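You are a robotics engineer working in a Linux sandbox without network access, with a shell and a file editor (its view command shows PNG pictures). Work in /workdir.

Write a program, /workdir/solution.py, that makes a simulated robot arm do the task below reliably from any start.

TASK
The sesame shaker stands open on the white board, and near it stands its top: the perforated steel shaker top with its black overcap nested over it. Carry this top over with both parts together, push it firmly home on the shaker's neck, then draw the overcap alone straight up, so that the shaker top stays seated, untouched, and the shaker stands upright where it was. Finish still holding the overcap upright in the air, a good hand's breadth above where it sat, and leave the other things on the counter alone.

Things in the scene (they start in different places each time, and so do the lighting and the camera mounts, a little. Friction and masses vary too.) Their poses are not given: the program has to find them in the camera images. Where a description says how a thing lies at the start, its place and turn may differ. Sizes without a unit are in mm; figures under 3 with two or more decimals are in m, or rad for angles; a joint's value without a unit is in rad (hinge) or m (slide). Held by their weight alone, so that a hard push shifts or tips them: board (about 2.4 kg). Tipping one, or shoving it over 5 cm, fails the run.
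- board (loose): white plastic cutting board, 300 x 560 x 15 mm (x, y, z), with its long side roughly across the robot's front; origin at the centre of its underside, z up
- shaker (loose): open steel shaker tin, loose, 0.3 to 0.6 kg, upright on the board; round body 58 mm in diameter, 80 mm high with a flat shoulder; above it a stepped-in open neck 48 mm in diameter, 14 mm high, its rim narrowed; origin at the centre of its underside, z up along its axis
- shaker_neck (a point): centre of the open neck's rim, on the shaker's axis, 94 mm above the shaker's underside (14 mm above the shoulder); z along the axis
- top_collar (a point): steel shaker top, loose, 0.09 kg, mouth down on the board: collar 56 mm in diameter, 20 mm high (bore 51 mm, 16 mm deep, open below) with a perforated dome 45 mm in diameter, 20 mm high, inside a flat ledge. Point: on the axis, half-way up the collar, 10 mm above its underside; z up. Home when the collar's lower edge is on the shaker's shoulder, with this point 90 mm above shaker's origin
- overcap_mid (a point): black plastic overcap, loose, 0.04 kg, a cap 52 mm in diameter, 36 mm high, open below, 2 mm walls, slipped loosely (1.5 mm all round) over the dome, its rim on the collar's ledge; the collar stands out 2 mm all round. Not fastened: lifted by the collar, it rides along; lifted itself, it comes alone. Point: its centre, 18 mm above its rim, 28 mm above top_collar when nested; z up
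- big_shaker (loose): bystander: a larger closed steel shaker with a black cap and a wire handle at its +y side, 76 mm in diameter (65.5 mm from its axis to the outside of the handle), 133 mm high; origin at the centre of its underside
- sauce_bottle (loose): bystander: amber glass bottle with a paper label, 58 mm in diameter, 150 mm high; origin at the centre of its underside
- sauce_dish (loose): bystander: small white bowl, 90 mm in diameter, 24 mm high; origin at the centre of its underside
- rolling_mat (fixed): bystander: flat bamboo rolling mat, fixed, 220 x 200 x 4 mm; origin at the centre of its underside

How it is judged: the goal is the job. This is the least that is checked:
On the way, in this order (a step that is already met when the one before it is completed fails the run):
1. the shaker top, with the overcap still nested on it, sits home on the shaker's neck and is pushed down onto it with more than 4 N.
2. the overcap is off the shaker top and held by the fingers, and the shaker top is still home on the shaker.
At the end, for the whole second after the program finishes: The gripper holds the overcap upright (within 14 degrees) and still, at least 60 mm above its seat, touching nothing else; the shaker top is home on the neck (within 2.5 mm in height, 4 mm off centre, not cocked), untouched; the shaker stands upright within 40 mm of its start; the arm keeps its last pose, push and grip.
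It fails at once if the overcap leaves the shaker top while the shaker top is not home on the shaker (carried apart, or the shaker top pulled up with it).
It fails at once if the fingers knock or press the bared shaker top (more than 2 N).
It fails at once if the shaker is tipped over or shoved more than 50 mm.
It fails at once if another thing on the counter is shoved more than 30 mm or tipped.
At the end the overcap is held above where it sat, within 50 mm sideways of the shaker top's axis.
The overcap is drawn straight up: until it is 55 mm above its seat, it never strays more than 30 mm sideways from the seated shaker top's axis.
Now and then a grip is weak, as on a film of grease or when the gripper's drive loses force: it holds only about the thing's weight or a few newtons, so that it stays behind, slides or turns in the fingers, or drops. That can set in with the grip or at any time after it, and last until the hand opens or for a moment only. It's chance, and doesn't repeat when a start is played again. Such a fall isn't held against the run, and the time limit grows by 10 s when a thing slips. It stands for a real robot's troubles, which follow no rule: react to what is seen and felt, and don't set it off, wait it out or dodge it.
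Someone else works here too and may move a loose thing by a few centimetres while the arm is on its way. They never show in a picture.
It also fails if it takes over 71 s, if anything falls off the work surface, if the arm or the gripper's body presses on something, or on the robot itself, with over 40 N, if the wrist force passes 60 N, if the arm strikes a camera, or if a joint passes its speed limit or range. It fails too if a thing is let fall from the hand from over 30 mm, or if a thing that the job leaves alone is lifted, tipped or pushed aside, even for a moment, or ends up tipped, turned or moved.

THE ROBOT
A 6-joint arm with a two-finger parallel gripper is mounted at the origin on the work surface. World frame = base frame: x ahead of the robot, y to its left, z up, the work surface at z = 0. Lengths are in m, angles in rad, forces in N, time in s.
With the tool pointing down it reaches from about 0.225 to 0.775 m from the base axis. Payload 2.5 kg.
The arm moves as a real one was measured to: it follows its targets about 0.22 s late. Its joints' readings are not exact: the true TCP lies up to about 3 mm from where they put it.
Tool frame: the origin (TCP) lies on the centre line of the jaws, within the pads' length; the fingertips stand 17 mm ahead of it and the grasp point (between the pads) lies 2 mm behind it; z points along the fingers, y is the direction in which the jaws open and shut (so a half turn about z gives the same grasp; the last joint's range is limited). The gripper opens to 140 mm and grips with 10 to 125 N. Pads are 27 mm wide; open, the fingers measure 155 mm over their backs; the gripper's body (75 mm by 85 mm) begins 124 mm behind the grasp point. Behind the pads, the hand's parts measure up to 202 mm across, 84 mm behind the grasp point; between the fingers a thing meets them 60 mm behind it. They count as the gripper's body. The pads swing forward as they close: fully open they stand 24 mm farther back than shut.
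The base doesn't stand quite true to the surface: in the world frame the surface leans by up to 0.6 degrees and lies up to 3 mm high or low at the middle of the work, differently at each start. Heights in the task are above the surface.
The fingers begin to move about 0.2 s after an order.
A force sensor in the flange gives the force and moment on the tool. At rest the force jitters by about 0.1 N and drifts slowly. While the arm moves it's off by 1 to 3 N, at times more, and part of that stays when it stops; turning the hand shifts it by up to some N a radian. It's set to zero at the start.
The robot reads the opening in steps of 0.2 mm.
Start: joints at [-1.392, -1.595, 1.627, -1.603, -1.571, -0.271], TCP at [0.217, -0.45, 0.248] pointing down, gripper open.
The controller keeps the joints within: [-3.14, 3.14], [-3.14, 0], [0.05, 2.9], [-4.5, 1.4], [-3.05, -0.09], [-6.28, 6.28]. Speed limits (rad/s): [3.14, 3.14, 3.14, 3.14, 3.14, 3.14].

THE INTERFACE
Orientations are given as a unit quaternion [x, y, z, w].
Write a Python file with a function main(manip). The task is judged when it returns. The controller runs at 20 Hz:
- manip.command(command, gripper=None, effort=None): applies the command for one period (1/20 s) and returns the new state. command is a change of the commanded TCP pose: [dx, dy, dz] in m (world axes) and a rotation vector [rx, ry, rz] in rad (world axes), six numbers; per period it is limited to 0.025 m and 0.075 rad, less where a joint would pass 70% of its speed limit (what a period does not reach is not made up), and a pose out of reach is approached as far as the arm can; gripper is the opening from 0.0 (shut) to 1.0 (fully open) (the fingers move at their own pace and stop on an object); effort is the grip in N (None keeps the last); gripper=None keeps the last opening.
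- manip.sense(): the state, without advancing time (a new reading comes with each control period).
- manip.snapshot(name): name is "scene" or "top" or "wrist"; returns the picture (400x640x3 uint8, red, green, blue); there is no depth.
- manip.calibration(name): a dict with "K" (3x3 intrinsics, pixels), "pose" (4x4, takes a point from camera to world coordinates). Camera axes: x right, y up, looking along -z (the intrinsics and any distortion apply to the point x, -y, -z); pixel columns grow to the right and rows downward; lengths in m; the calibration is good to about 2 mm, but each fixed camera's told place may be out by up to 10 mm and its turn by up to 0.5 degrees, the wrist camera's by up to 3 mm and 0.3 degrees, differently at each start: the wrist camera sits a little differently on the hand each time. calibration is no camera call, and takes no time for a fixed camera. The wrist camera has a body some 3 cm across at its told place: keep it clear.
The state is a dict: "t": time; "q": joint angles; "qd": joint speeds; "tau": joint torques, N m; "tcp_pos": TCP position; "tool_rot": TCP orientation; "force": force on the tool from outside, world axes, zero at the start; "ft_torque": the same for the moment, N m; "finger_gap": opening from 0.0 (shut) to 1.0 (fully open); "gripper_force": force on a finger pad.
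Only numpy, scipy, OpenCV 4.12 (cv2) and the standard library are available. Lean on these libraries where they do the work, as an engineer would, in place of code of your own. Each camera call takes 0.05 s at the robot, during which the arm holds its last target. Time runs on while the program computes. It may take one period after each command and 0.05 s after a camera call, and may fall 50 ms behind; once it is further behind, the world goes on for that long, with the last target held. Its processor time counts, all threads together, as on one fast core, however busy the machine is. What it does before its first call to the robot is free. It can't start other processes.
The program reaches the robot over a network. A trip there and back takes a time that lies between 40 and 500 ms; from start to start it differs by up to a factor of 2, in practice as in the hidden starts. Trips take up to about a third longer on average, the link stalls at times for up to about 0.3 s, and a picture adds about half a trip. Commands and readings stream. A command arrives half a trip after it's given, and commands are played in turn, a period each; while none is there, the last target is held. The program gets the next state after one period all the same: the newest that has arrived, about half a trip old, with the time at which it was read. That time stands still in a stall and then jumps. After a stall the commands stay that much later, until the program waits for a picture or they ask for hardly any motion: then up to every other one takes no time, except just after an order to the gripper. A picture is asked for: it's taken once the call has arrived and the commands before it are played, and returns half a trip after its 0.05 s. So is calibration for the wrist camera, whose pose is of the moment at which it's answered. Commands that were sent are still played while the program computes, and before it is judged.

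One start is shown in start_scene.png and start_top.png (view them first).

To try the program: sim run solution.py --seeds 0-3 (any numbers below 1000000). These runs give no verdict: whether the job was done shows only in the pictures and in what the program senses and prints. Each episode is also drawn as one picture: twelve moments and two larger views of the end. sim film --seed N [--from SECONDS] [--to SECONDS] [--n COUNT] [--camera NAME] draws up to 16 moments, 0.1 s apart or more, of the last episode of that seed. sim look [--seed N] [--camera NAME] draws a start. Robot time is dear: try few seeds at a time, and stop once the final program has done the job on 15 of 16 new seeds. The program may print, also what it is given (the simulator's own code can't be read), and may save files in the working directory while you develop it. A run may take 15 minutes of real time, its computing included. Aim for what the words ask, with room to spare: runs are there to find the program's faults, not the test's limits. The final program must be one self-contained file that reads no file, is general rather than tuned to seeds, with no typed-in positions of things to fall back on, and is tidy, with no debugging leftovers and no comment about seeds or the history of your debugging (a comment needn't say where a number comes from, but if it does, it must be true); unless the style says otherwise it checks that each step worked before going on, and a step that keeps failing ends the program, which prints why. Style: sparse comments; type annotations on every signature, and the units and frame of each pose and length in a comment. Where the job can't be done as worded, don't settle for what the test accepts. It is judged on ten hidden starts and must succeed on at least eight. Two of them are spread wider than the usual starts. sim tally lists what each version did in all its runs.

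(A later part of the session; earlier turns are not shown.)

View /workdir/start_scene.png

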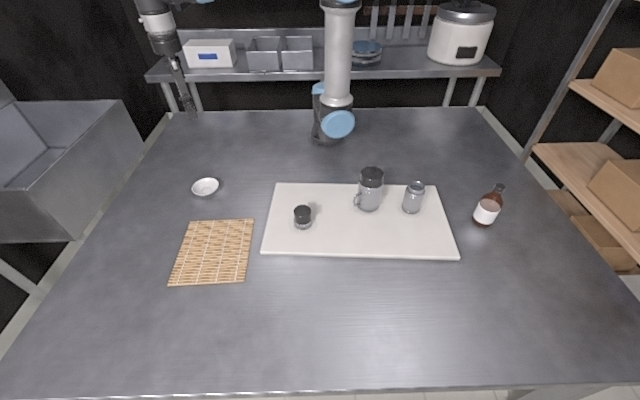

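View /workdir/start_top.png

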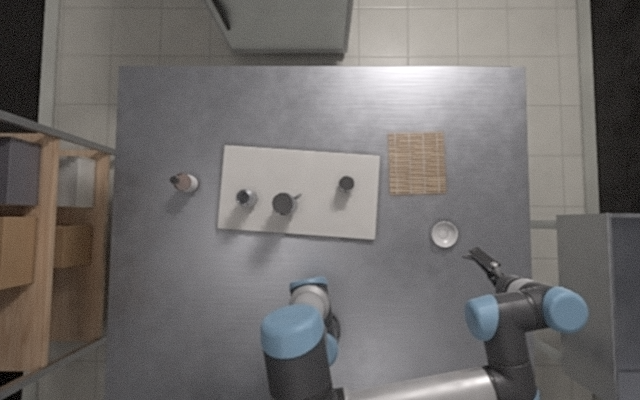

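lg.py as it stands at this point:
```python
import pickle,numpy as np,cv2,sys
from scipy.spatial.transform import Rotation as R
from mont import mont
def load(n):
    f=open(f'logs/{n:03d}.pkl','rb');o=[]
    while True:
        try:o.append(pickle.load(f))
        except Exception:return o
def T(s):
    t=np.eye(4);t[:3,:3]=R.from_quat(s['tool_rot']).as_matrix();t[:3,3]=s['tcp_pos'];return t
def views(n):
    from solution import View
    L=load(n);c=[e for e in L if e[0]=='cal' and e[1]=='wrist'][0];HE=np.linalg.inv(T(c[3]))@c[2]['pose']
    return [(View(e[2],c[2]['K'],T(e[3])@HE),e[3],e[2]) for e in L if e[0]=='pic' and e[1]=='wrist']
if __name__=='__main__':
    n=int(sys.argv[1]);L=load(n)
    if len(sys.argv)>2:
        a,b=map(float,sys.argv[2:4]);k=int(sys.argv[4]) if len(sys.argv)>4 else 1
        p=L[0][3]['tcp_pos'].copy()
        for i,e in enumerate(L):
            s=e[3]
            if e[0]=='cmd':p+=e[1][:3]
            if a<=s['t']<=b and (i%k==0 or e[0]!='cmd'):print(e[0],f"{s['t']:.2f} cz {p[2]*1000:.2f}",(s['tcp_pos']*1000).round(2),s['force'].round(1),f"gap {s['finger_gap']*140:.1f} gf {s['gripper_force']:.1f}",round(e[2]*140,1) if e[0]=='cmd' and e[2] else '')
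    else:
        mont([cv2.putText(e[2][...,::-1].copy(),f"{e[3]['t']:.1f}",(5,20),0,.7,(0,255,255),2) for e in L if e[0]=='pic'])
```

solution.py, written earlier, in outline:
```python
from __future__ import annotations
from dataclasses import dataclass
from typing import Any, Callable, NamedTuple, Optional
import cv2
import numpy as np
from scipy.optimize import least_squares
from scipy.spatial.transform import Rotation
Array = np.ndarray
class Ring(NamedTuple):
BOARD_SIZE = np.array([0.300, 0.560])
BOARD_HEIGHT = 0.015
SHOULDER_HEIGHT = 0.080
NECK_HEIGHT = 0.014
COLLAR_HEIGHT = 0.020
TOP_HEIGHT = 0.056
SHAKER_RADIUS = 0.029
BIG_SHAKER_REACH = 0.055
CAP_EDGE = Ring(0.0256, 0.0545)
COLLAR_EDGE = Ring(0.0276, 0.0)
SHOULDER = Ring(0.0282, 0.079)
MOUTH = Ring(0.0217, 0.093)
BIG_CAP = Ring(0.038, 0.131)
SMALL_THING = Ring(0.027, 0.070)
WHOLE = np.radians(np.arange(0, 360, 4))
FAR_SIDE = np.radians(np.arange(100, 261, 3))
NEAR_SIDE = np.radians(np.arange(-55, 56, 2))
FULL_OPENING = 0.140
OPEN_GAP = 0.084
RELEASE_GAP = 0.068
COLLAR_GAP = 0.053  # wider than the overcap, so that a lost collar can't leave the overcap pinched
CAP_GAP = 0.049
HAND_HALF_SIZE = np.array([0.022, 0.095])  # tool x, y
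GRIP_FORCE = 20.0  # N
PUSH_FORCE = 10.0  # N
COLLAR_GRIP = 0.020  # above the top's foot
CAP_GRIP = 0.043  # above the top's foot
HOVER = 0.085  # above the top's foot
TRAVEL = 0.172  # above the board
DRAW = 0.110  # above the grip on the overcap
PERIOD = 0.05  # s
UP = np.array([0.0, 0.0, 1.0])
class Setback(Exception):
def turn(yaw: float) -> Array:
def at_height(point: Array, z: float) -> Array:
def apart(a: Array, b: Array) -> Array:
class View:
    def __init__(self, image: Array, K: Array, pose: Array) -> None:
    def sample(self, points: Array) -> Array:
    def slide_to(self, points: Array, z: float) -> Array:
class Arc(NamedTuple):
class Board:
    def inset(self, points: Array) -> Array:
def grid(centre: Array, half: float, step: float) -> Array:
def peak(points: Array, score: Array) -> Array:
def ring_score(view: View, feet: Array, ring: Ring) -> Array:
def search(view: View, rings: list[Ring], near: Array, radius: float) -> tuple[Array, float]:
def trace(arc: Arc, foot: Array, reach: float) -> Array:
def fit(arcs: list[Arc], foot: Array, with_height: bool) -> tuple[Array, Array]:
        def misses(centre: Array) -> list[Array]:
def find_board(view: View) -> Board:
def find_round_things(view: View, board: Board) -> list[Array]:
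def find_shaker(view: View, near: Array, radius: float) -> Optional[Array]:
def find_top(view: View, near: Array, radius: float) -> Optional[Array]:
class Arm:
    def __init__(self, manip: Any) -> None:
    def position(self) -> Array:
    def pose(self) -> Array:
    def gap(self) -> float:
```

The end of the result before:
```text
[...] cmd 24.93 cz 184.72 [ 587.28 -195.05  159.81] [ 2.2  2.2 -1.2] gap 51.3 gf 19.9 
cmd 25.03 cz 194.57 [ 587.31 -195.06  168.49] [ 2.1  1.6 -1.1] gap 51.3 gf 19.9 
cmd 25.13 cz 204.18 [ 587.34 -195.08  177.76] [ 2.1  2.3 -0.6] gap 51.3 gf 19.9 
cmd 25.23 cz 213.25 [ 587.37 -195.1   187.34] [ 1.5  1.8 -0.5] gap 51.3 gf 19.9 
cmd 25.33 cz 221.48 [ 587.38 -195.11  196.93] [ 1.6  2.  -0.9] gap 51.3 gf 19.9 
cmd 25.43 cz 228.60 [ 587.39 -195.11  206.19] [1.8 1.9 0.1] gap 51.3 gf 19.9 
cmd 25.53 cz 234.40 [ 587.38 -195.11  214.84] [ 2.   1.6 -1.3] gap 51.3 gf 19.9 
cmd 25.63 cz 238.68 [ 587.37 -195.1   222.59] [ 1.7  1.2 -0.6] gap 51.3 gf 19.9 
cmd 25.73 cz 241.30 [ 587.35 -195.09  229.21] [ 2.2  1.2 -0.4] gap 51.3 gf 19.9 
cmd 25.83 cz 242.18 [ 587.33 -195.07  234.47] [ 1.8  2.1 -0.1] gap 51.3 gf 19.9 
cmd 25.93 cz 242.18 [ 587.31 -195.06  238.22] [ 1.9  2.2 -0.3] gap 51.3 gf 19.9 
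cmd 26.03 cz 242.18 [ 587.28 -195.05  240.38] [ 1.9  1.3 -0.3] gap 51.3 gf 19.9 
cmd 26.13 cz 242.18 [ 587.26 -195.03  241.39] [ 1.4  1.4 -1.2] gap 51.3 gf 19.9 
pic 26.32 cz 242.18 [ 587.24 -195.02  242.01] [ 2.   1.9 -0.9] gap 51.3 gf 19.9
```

```bash
cd /workdir; sim run dev.py --seeds 1-3
```

```text
seed 1: ran (25.74 s, 0.45 s of it while the program computed)
  peaks (forces smoothed over 0.04 s; joint_speed as a share of its limit): {'wrist_N': 11.04, 'joint_speed': 0.37}
  printed:
    log 1
    [ 0.467  -0.1206  0.015 ] [0.494  0.1254 0.015 ] [ 0.578  -0.1806  0.015 ]
    3.1 look; big [ 485. -140.   15.] 0.48 yaw -1.12
      shaker [ 588.6 -194.2   14.7] [0.98 0.7 ] 0.6
    5.3 look; big [519. -92.  15.] 0.09 yaw -1.12
      top [510.3 116.   13.4] [0.9] 0.76
      top [509.7 115.8  14.8] [0.84] 0.78
    [0.5097 0.1158 0.0148]
    two views [510.0172 115.9889  14.6547] [0.8556 1.    ]
    grip 9.9917 0.055025 19.622967934519693 [-1.6205  0.5261  4.6546]
    [array([ -0.21,   1.01, -20.22]), array([  0.47,   0.81, -20.22])]
    [ -0.0558   0.9792 -20.2213] [1.    0.625]
    13.1 look; big [ 479. -133.   15.] 0.4 yaw -0.77
      shaker [ 587.9 -194.3   15.6] [1.   0.59] 0.56
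    [array([ -0.25,   0.94, -20.22]), array([ -0.42,   2.69, -20.22])]
    seat [ 587.2238 -195.0127  115.8026] 15.1833
    False 17.0833
    True 18.7833
    push 12.048040729079352 [ 0.3347 -0.1865 -1.2562]
    grip 22.175 0.05115 19.900191799251274 [1.9462 1.6714 1.1843]
    end 24.4167 0.05115 19.933511019090133 [ 1.3803  2.1969 -0.6023]
seed 2: ran (27.44 s, 0.37 s of it while the program computed)
  peaks (forces smoothed over 0.04 s; joint_speed as a share of its limit): {'wrist_N': 11.34, 'joint_speed': 0.32}
  printed:
    log 3
    [ 0.4954 -0.059   0.015 ] [0.5494 0.256  0.015 ] [0.5254 0.082  0.015 ]
    3.8 look; big [480. -20.  15.] 0.29 yaw -1.12
      shaker [518.   80.8  15.5] [0.92 0.53] 0.64
    5.5 look; big [548. -30.  15.] 0.06 yaw -1.12
      top [544.7 261.2  14.4] [0.99] 0.84
      top [544.9 261.4  16.1] [0.84] 0.83
    [0.5449 0.2614 0.0161]
    two views [544.7915 261.2269  16.3942] [1. 1.]
    grip 10.1 0.05487 19.935245165959117 [-0.0767 -0.5     1.9582]
    [array([ -0.16,  -1.06, -20.18]), array([ -0.28,  -2.61, -20.18])]
    [ -0.0963  -1.1641 -20.1831] [0.9815 0.5714]
    12.9 look; big [476.  -8.  16.] 0.11 yaw -1.56
      shaker [518.1  81.1  15.8] [0.96 0.52] 0.63
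    [array([ -0.3 ,  -1.13, -20.18]), array([ -0.42,  -1.86, -20.18])]
    seat [519.2611  81.002  116.006 ] 14.925
    False 16.875
    True 20.425
    push 12.190474808636333 [ 0.5964 -0.0653 -5.0126]
    grip 23.8333 0.05177 19.678687043488026 [-0.7207 -1.1325  2.0632]
    end 26.1167 0.05177 19.93891845457256 [-0.1199 -1.3329 -0.4979]
seed 3: ran (27.3 s, 0.47 s of it while the program computed)
  peaks (forces smoothed over 0.04 s; joint_speed as a share of its limit): {'wrist_N': 8.83, 'joint_speed': 0.37}
  printed:
    log 2
    [ 0.5727 -0.0814  0.015 ] [0.5997 0.0086 0.015 ] [0.6987 0.1436 0.015 ]
    4.9 look; big [550. -29.  15.] 0.06 yaw -1.82
      shaker [697.9 147.3  16.9] [0.9  0.59] 0.65
    6.6 look; big [565. -57.  15.] 0.35 yaw -1.82
      top [609.2  15.7  13. ] [0.98] 0.82
      top [609.1  16.2  14.3] [0.89] 0.84
    [0.6091 0.0162 0.0143]
    two views [608.8812  15.7138  15.3371] [0.9444 1.    ]
    grip 11.0917 0.05487 19.81547159719412 [-0.4835 -1.0566  3.2099]
    [array([ -0.29,  -0.8 , -20.27]), array([  1.25,  -2.39, -20.27])]
    [ -0.1294  -0.7584 -20.2746] [1.     0.4107]
    14.9 look; big [592. -44.  15.] 0.14 yaw -0.34
      shaker [700.5 147.6  17.4] [0.99 0.47] 0.63
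    [array([ -0.38,  -0.89, -20.27]), array([ -0.02,  -0.97, -20.27])]
    seat [700.8697 148.2454 117.6854] 16.9
    False 18.7
    True 20.55
    push 9.854770098239664 [ 0.3504 -0.022  -0.615 ]
    grip 23.7667 0.05146 19.919887478055216 [-1.6894  0.3817  0.5942]
    end 25.9833 0.05146 19.94403588839475 [-1.1726  0.0327 -1.4809]
seed 1 drawn, picture: /workdir/pics/film_6_1.png
seed 2 drawn, picture: /workdir/pics/film_6_2.png
seed 3 drawn, picture: /workdir/pics/film_6_3.png
3 run
```

```bash
cd /workdir; python3 lg.py 3 17.3 21 3; echo;  python3 lg.py 1 18 19.5 2; echo; python3 lg.py 2 19.8 21.2 2; python3 lg.py 3
```

View /workdir/m.png

```text
cmd 17.42 cz 117.00 [519.18  81.02 117.86] [-0.7 -1.  -1.3] gap 54.7 gf 19.5 
cmd 17.57 cz 116.52 [519.17  81.01 117.32] [-0.5 -1.  -1.5] gap 54.7 gf 19.5 
cmd 17.73 cz 115.98 [519.18  81.01 116.82] [-0.8 -1.2 -1.3] gap 54.7 gf 19.5 
cmd 17.88 cz 115.48 [519.2   81.   116.34] [-1.1 -1.2  0.7] gap 54.7 gf 19.6 
cmd 18.02 cz 115.14 [519.32  80.99 116.03] [-1.3 -1.2  2.4] gap 54.7 gf 19.9 
cmd 18.18 cz 114.74 [519.33  81.   115.61] [-1.1 -1.2  2.6] gap 54.7 gf 20.1 
cmd 18.32 cz 114.35 [519.33  81.   115.23] [-1.2 -0.7  3. ] gap 54.7 gf 20.3 
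cmd 18.48 cz 113.96 [519.33  80.99 114.83] [-1.4 -0.6  2.6] gap 54.7 gf 20.5 
cmd 18.62 cz 113.57 [519.33  80.99 114.44] [-1.2 -0.9  2.8] gap 54.7 gf 20.7 
cmd 18.77 cz 113.19 [519.34  80.99 114.05] [-1.4 -0.4  2.6] gap 54.7 gf 20.9 
cmd 18.93 cz 112.79 [519.34  80.99 113.66] [-1.3 -0.6  2.5] gap 54.7 gf 21.1 
cmd 18.97 cz 112.55 [519.33  80.99 113.55] [-1.2 -0.2  2.7] gap 54.7 gf 21.1 
cmd 19.22 cz 112.35 [519.34  80.99 112.98] [-1.3 -0.6  2.2] gap 54.7 gf 19.5 
cmd 19.38 cz 111.84 [519.34  80.99 112.78] [-1.1 -0.4  2.2] gap 54.7 gf 19.5 
cmd 19.52 cz 111.59 [519.34  81.   112.45] [-1.1 -0.5  2.4] gap 54.9 gf 19.5 
cmd 19.68 cz 111.20 [519.34  80.99 112.09] [-1.5 -0.7  2.2] gap 54.9 gf 19.5 
cmd 19.82 cz 110.88 [519.34  80.99 111.75] [-1.2 -0.6  2.4] gap 54.9 gf 19.5 
cmd 19.98 cz 110.52 [519.37  80.99 111.44] [-1.3 -0.8  3.5] gap 54.9 gf 19.7 
cmd 20.12 cz 110.34 [519.53  80.98 111.29] [-1.5 -0.8  5.3] gap 54.9 gf 19.7 
cmd 20.27 cz 110.20 [519.66  80.96 111.17] [-1.7 -0.7  7.7] gap 55.0 gf 19.7 
cmd 20.43 cz 110.11 [519.75  80.95 111.09] [-1.8 -0.7  9.4] gap 55.0 gf 19.6 
cmd 20.57 cz 110.11 [519.81  80.94 111.03] [-1.8 -0.8 10.2] gap 55.0 gf 19.6 
cmd 20.73 cz 110.11 [519.84  80.94 111.01] [-1.8 -0.7 10.7] gap 55.2 gf 19.5 
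pic 20.95 cz 110.11 [519.86  80.94 110.99] [-1.7 -0.9 11. ] gap 55.2 gf 19.4 

cmd 18.08 cz 115.19 [ 587.15 -194.97  116.01] [ 1.6  2.1 -0.9] gap 54.9 gf 20.1 
cmd 18.18 cz 114.84 [ 587.15 -194.96  115.66] [ 1.5  2.  -0.5] gap 54.9 gf 20.1 
cmd 18.28 cz 114.49 [ 587.15 -194.96  115.31] [ 1.7  1.8 -0.3] gap 54.9 gf 20.1 
cmd 18.38 cz 114.14 [ 587.15 -194.97  114.97] [ 1.5  2.  -0.5] gap 54.9 gf 20.1 
cmd 18.48 cz 113.79 [ 587.2  -195.    114.73] [0.8 2.  2.5] gap 54.9 gf 20.3 
cmd 18.58 cz 113.70 [ 587.31 -195.06  114.66] [0.3 2.4 5.5] gap 54.9 gf 20.6 
cmd 18.68 cz 113.62 [ 587.41 -195.12  114.6 ] [0.  2.7 8.1] gap 54.9 gf 20.7 
cmd 18.78 cz 113.59 [ 587.48 -195.16  114.58] [-0.6  2.8  9.3] gap 54.9 gf 20.8 
cmd 18.88 cz 113.59 [ 587.51 -195.18  114.56] [-0.4  2.7 10.3] gap 54.9 gf 20.9 
cmd 18.98 cz 113.59 [ 587.54 -195.19  114.55] [-0.6  2.7 10.6] gap 54.9 gf 20.9 
cmd 19.08 cz 113.59 [ 587.55 -195.2   114.55] [-0.7  2.8 11.1] gap 54.9 gf 21.0 
pic 19.27 cz 113.59 [ 587.56 -195.2   114.55] [-0.9  2.5 11.1] gap 54.9 gf 21.0 
cmd 19.37 cz 113.59 [ 587.55 -195.2   114.54] [-0.8  2.5 11.1] gap 54.9 gf 21.0 
cmd 19.47 cz 113.59 [ 587.56 -195.2   114.54] [-0.7  2.6 11.2] gap 54.9 gf 21.0 

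cmd 19.85 cz 116.37 [700.87 148.24 117.27] [-1.6  0.   1.6] gap 54.9 gf 20.3 
cmd 19.95 cz 116.23 [700.98 148.24 117.19] [-2.1  0.5  4.2] gap 54.9 gf 20.5 
cmd 20.05 cz 116.17 [701.08 148.24 117.14] [-2.3  0.5  6.1] gap 54.9 gf 20.6 
cmd 20.15 cz 116.13 [701.14 148.23 117.11] [-2.8  0.3  6.9] gap 54.9 gf 20.7 
cmd 20.25 cz 116.11 [701.18 148.23 117.09] [-2.8  0.4  7.6] gap 54.9 gf 20.7 
cmd 20.35 cz 116.08 [701.2  148.23 117.08] [-3.3  0.5  8. ] gap 54.9 gf 20.8 
cmd 20.45 cz 116.08 [701.22 148.23 117.07] [-3.3  0.1  8.3] gap 54.9 gf 20.8 
cmd 20.55 cz 116.07 [701.21 148.22 117.07] [-3.2  0.5  8.6] gap 54.9 gf 20.8 
cmd 20.65 cz 116.07 [701.22 148.22 117.07] [-3.3  0.4  8.7] gap 54.9 gf 20.8 
cmd 20.75 cz 116.07 [701.22 148.22 117.07] [-3.4  0.5  8.6] gap 54.9 gf 20.8 
cmd 20.85 cz 116.07 [701.22 148.22 117.07] [-3.2  0.4  8.7] gap 54.9 gf 20.8 
pic 21.02 cz 116.07 [701.22 148.22 117.07] [-3.4  0.6  8.4] gap 54.9 gf 20.8 
cmd 21.12 cz 116.07 [701.22 148.22 117.07] [-3.2  0.3  8.7] gap 54.9 gf 20.8
```

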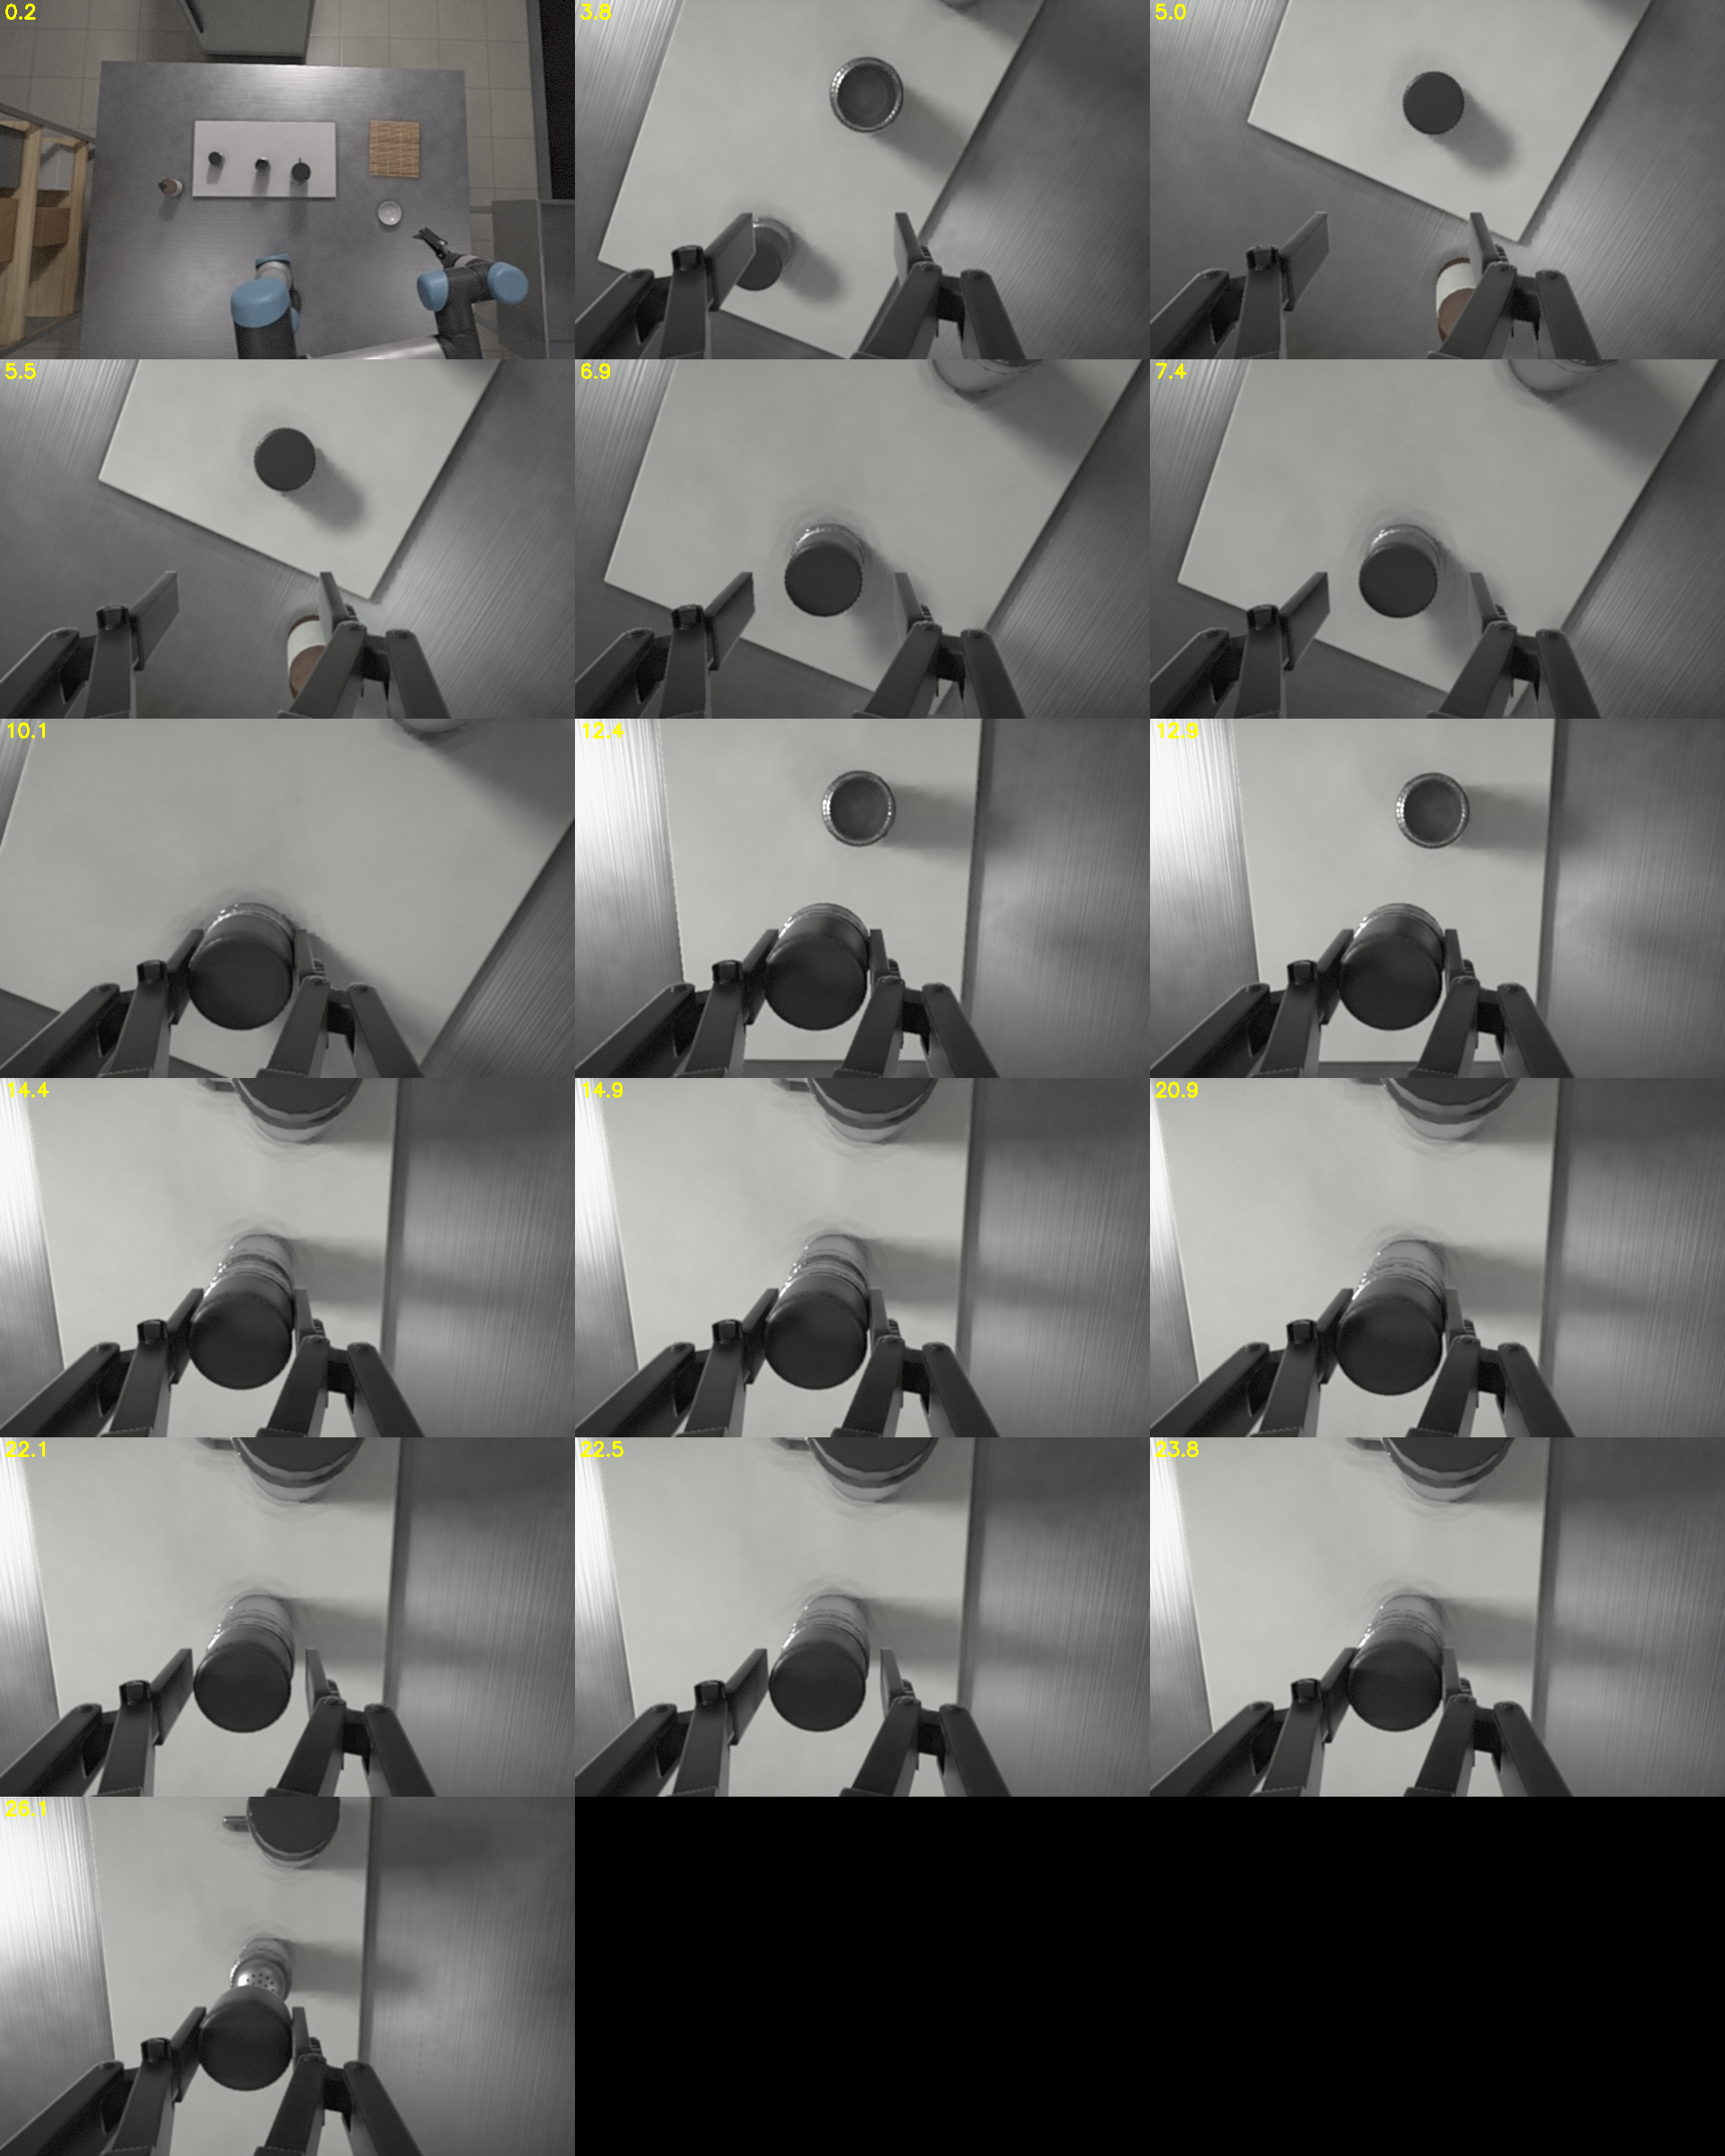

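```bash
cd /workdir; cat > t5.py <<'E'
from lg import *
from solution import *
np.set_printoptions(precision=2,suppress=True)
ims=[]
for n,big,sh in((1,(.485,-.140,.015),(.5879,-.1943,.0147)),(3,(.488,-.06,.016),(.5181,.0811,.0163)),(2,(.58,-.075,.015),(.7005,.1476,.017))):
    V=views(n)
    for v,s,im in V:
        o=[]
        for r in (Ring(.038,.131),Ring(.0372,.131)):
            g,sc=search(v,[r],np.array(big),0.05); f,seen=fit([Arc(v,r,WHOLE)],g,True); o+=[round(sc,2),f*1000,seen]
        print(n,round(s['t'],1),*o)
    v,s,im=V[-1]
    ims.append(cv2.resize(np.clip(im[140:280,220:360,::-1]*1.3,0,255).astype('u1'),(640,640),interpolation=cv2.INTER_CUBIC))
    f=np.array(sh)+[0,0,.08]
    for r in (Ring(.028,.02),Ring(.0225,.024),Ring(.028,0),Ring(.029,-.08)):
        a=np.linspace(0,6.28,60);p=f+np.c_[r.radius*np.cos(a),r.radius*np.sin(a),0*a+r.height];q=(p-v.eye)@v.to_pixel.T;q=(q[:,:2]/q[:,2:]-[220,140]+.5)*640/140
        for x in q:cv2.circle(ims[-1],tuple(x.astype(int)),1,(0,0,255),-1)
mont(ims)
E
python3 t5.py
```

View /workdir/m.png

```text
1 3.1 0.48 [ 486.1  -138.84   13.97] [0.34] 0.52 [ 490.45 -140.2    28.61] [0.46]
1 4.8 0.07 [ 511.04 -176.06   22.19] [0.16] 0.07 [ 510.14 -178.38   14.56] [0.11]
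1 5.3 0.08 [ 505.2  -162.73   25.68] [0.14] 0.08 [ 512.82 -181.36   16.5 ] [0.16]
1 6.8 0.13 [ 524.62 -115.88   15.06] [0.24] 0.13 [ 527.12 -119.49   13.32] [0.26]
1 7.3 0.12 [ 530.18 -121.03   12.89] [0.23] 0.12 [ 530.79 -117.96   18.74] [0.28]
1 10.0 0.02 [ 534.33 -126.91    3.74] [0.16] 0.01 [497.78   1.56  99.62] [0.11]
1 12.6 0.43 [ 473.29 -133.1     3.69] [0.38] 0.44 [ 476.14 -134.88   10.32] [0.33]
1 13.1 0.4 [ 475.9  -132.97    8.2 ] [0.43] 0.42 [ 478.27 -134.24   13.54] [0.44]
1 14.7 0.29 [ 511.83 -151.81   23.75] [0.36] 0.29 [ 505.06 -147.83   16.93] [0.27]
1 15.2 0.3 [ 506.67 -144.11    9.94] [0.2] 0.3 [ 509.37 -150.09   21.44] [0.24]
1 19.3 0.18 [ 527.99 -128.85   11.11] [0.3] 0.19 [ 530.15 -131.02   13.45] [0.21]
1 20.4 0.32 [ 507.17 -153.06   15.4 ] [0.3] 0.32 [ 506.94 -152.87   18.85] [0.27]
1 20.8 0.3 [ 511.19 -157.5     9.59] [0.3] 0.3 [ 512.9  -159.35   12.49] [0.3]
1 22.2 0.26 [ 510.09 -144.4    13.36] [0.3] 0.25 [ 511.79 -146.33   18.53] [0.33]
1 24.4 0.32 [ 485.72 -156.61   21.97] [0.28] 0.31 [ 487.39 -101.2    10.32] [0.21]
3 3.8 0.29 [479.81 -22.01  13.73] [0.37] 0.29 [486.67 -24.01  12.3 ] [0.31]
3 5.0 0.01 [517.97 228.83 259.04] [0.] 0.01 [514.35 242.07 262.69] [0.16]
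3 5.5 0.0 [517.3  233.51 262.71] [0.08] 0.0 [519.35 234.05 262.71] [0.03]
3 6.9 0.13 [527.09 158.95 175.99] [0.08] 0.13 [530.12 156.56 175.99] [0.06]
3 7.4 0.14 [529.45 156.04 175.08] [0.04] 0.14 [530.11 156.58 175.08] [0.02]
3 10.1 0.0 [ 396.5 -151.5   16. ] [0.] 0.0 [ 396.5 -151.5   16. ] [0.]
3 12.4 0.1 [479.22 -47.85  13.98] [0.18] 0.1 [479.93 -51.63  13.81] [0.21]
3 12.9 0.1 [475.13 -14.25  11.  ] [0.23] 0.1 [480.34 -62.32   8.71] [0.09]
3 14.4 0.37 [496.63 -56.5   16.32] [0.43] 0.33 [496.78 -55.05  19.8 ] [0.38]
3 14.9 0.37 [497.5  -55.99  12.13] [0.34] 0.34 [496.9  -54.71  18.64] [0.33]
3 20.9 0.43 [495.37 -57.17  17.26] [0.4] 0.44 [495.46 -55.95  20.84] [0.42]
3 22.1 0.38 [499.71 -56.48  19.37] [0.34] 0.36 [497.63 -54.89  17.41] [0.28]
3 22.5 0.38 [497.56 -55.96  12.68] [0.29] 0.35 [497.14 -54.22  19.72] [0.36]
3 23.8 0.39 [496.9  -56.37  14.86] [0.38] 0.36 [497.02 -54.48  19.  ] [0.32]
3 26.1 0.41 [492.56 -59.97   1.76] [0.39] 0.44 [492.67 -58.7    8.78] [0.39]
2 4.5 0.05 [540.07 -92.07   7.88] [0.2] 0.06 [542.74 -88.53   9.  ] [0.19]
2 4.9 0.05 [548.98 -47.02  12.79] [0.23] 0.06 [555.03 -40.03  26.97] [0.19]
2 6.1 0.39 [561.74 -58.09  16.09] [0.26] 0.39 [562.3  -58.43   8.41] [0.2]
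2 6.6 0.35 [567.75 -59.36  13.82] [0.41] 0.34 [564.82 -60.35   5.7 ] [0.33]
2 8.0 0.46 [573.2  -78.71  11.04] [0.44] 0.49 [574.15 -78.08   9.6 ] [0.48]
2 8.5 0.47 [574.29 -78.46   7.15] [0.42] 0.5 [574.51 -78.04   9.4 ] [0.47]
2 11.1 0.5 [575.37 -80.96  14.98] [0.41] 0.53 [576.45 -80.31  15.11] [0.38]
2 14.4 0.14 [589.8  -46.88   8.29] [0.26] 0.14 [592.22 -42.75  13.91] [0.28]
2 14.9 0.14 [588.58 -49.95   6.52] [0.32] 0.14 [594.87 -40.17  20.75] [0.27]
2 16.4 0.15 [587.73 -21.68  23.41] [0.18] 0.16 [576.8  -27.46  13.2 ] [0.13]
2 16.9 0.16 [582.59 -27.01  11.02] [0.2] 0.15 [586.68 -24.4   15.59] [0.23]
2 21.0 0.16 [571.14 -28.29  10.88] [0.19] 0.15 [574.68 -26.5   16.26] [0.16]
2 22.0 0.15 [582.12 -22.66  17.88] [0.14] 0.15 [578.61 -22.46  19.69] [0.24]
2 22.5 0.16 [571.14 -21.37  26.31] [0.23] 0.16 [565.55 -27.12  18.77] [0.21]
2 23.8 0.17 [581.11 -24.67  17.41] [0.19] 0.16 [580.68 -24.47  15.62] [0.23]
2 26.0 0.39 [591.5  -63.38  17.4 ] [0.36] 0.41 [583.96 -72.53   5.08] [0.33]
```

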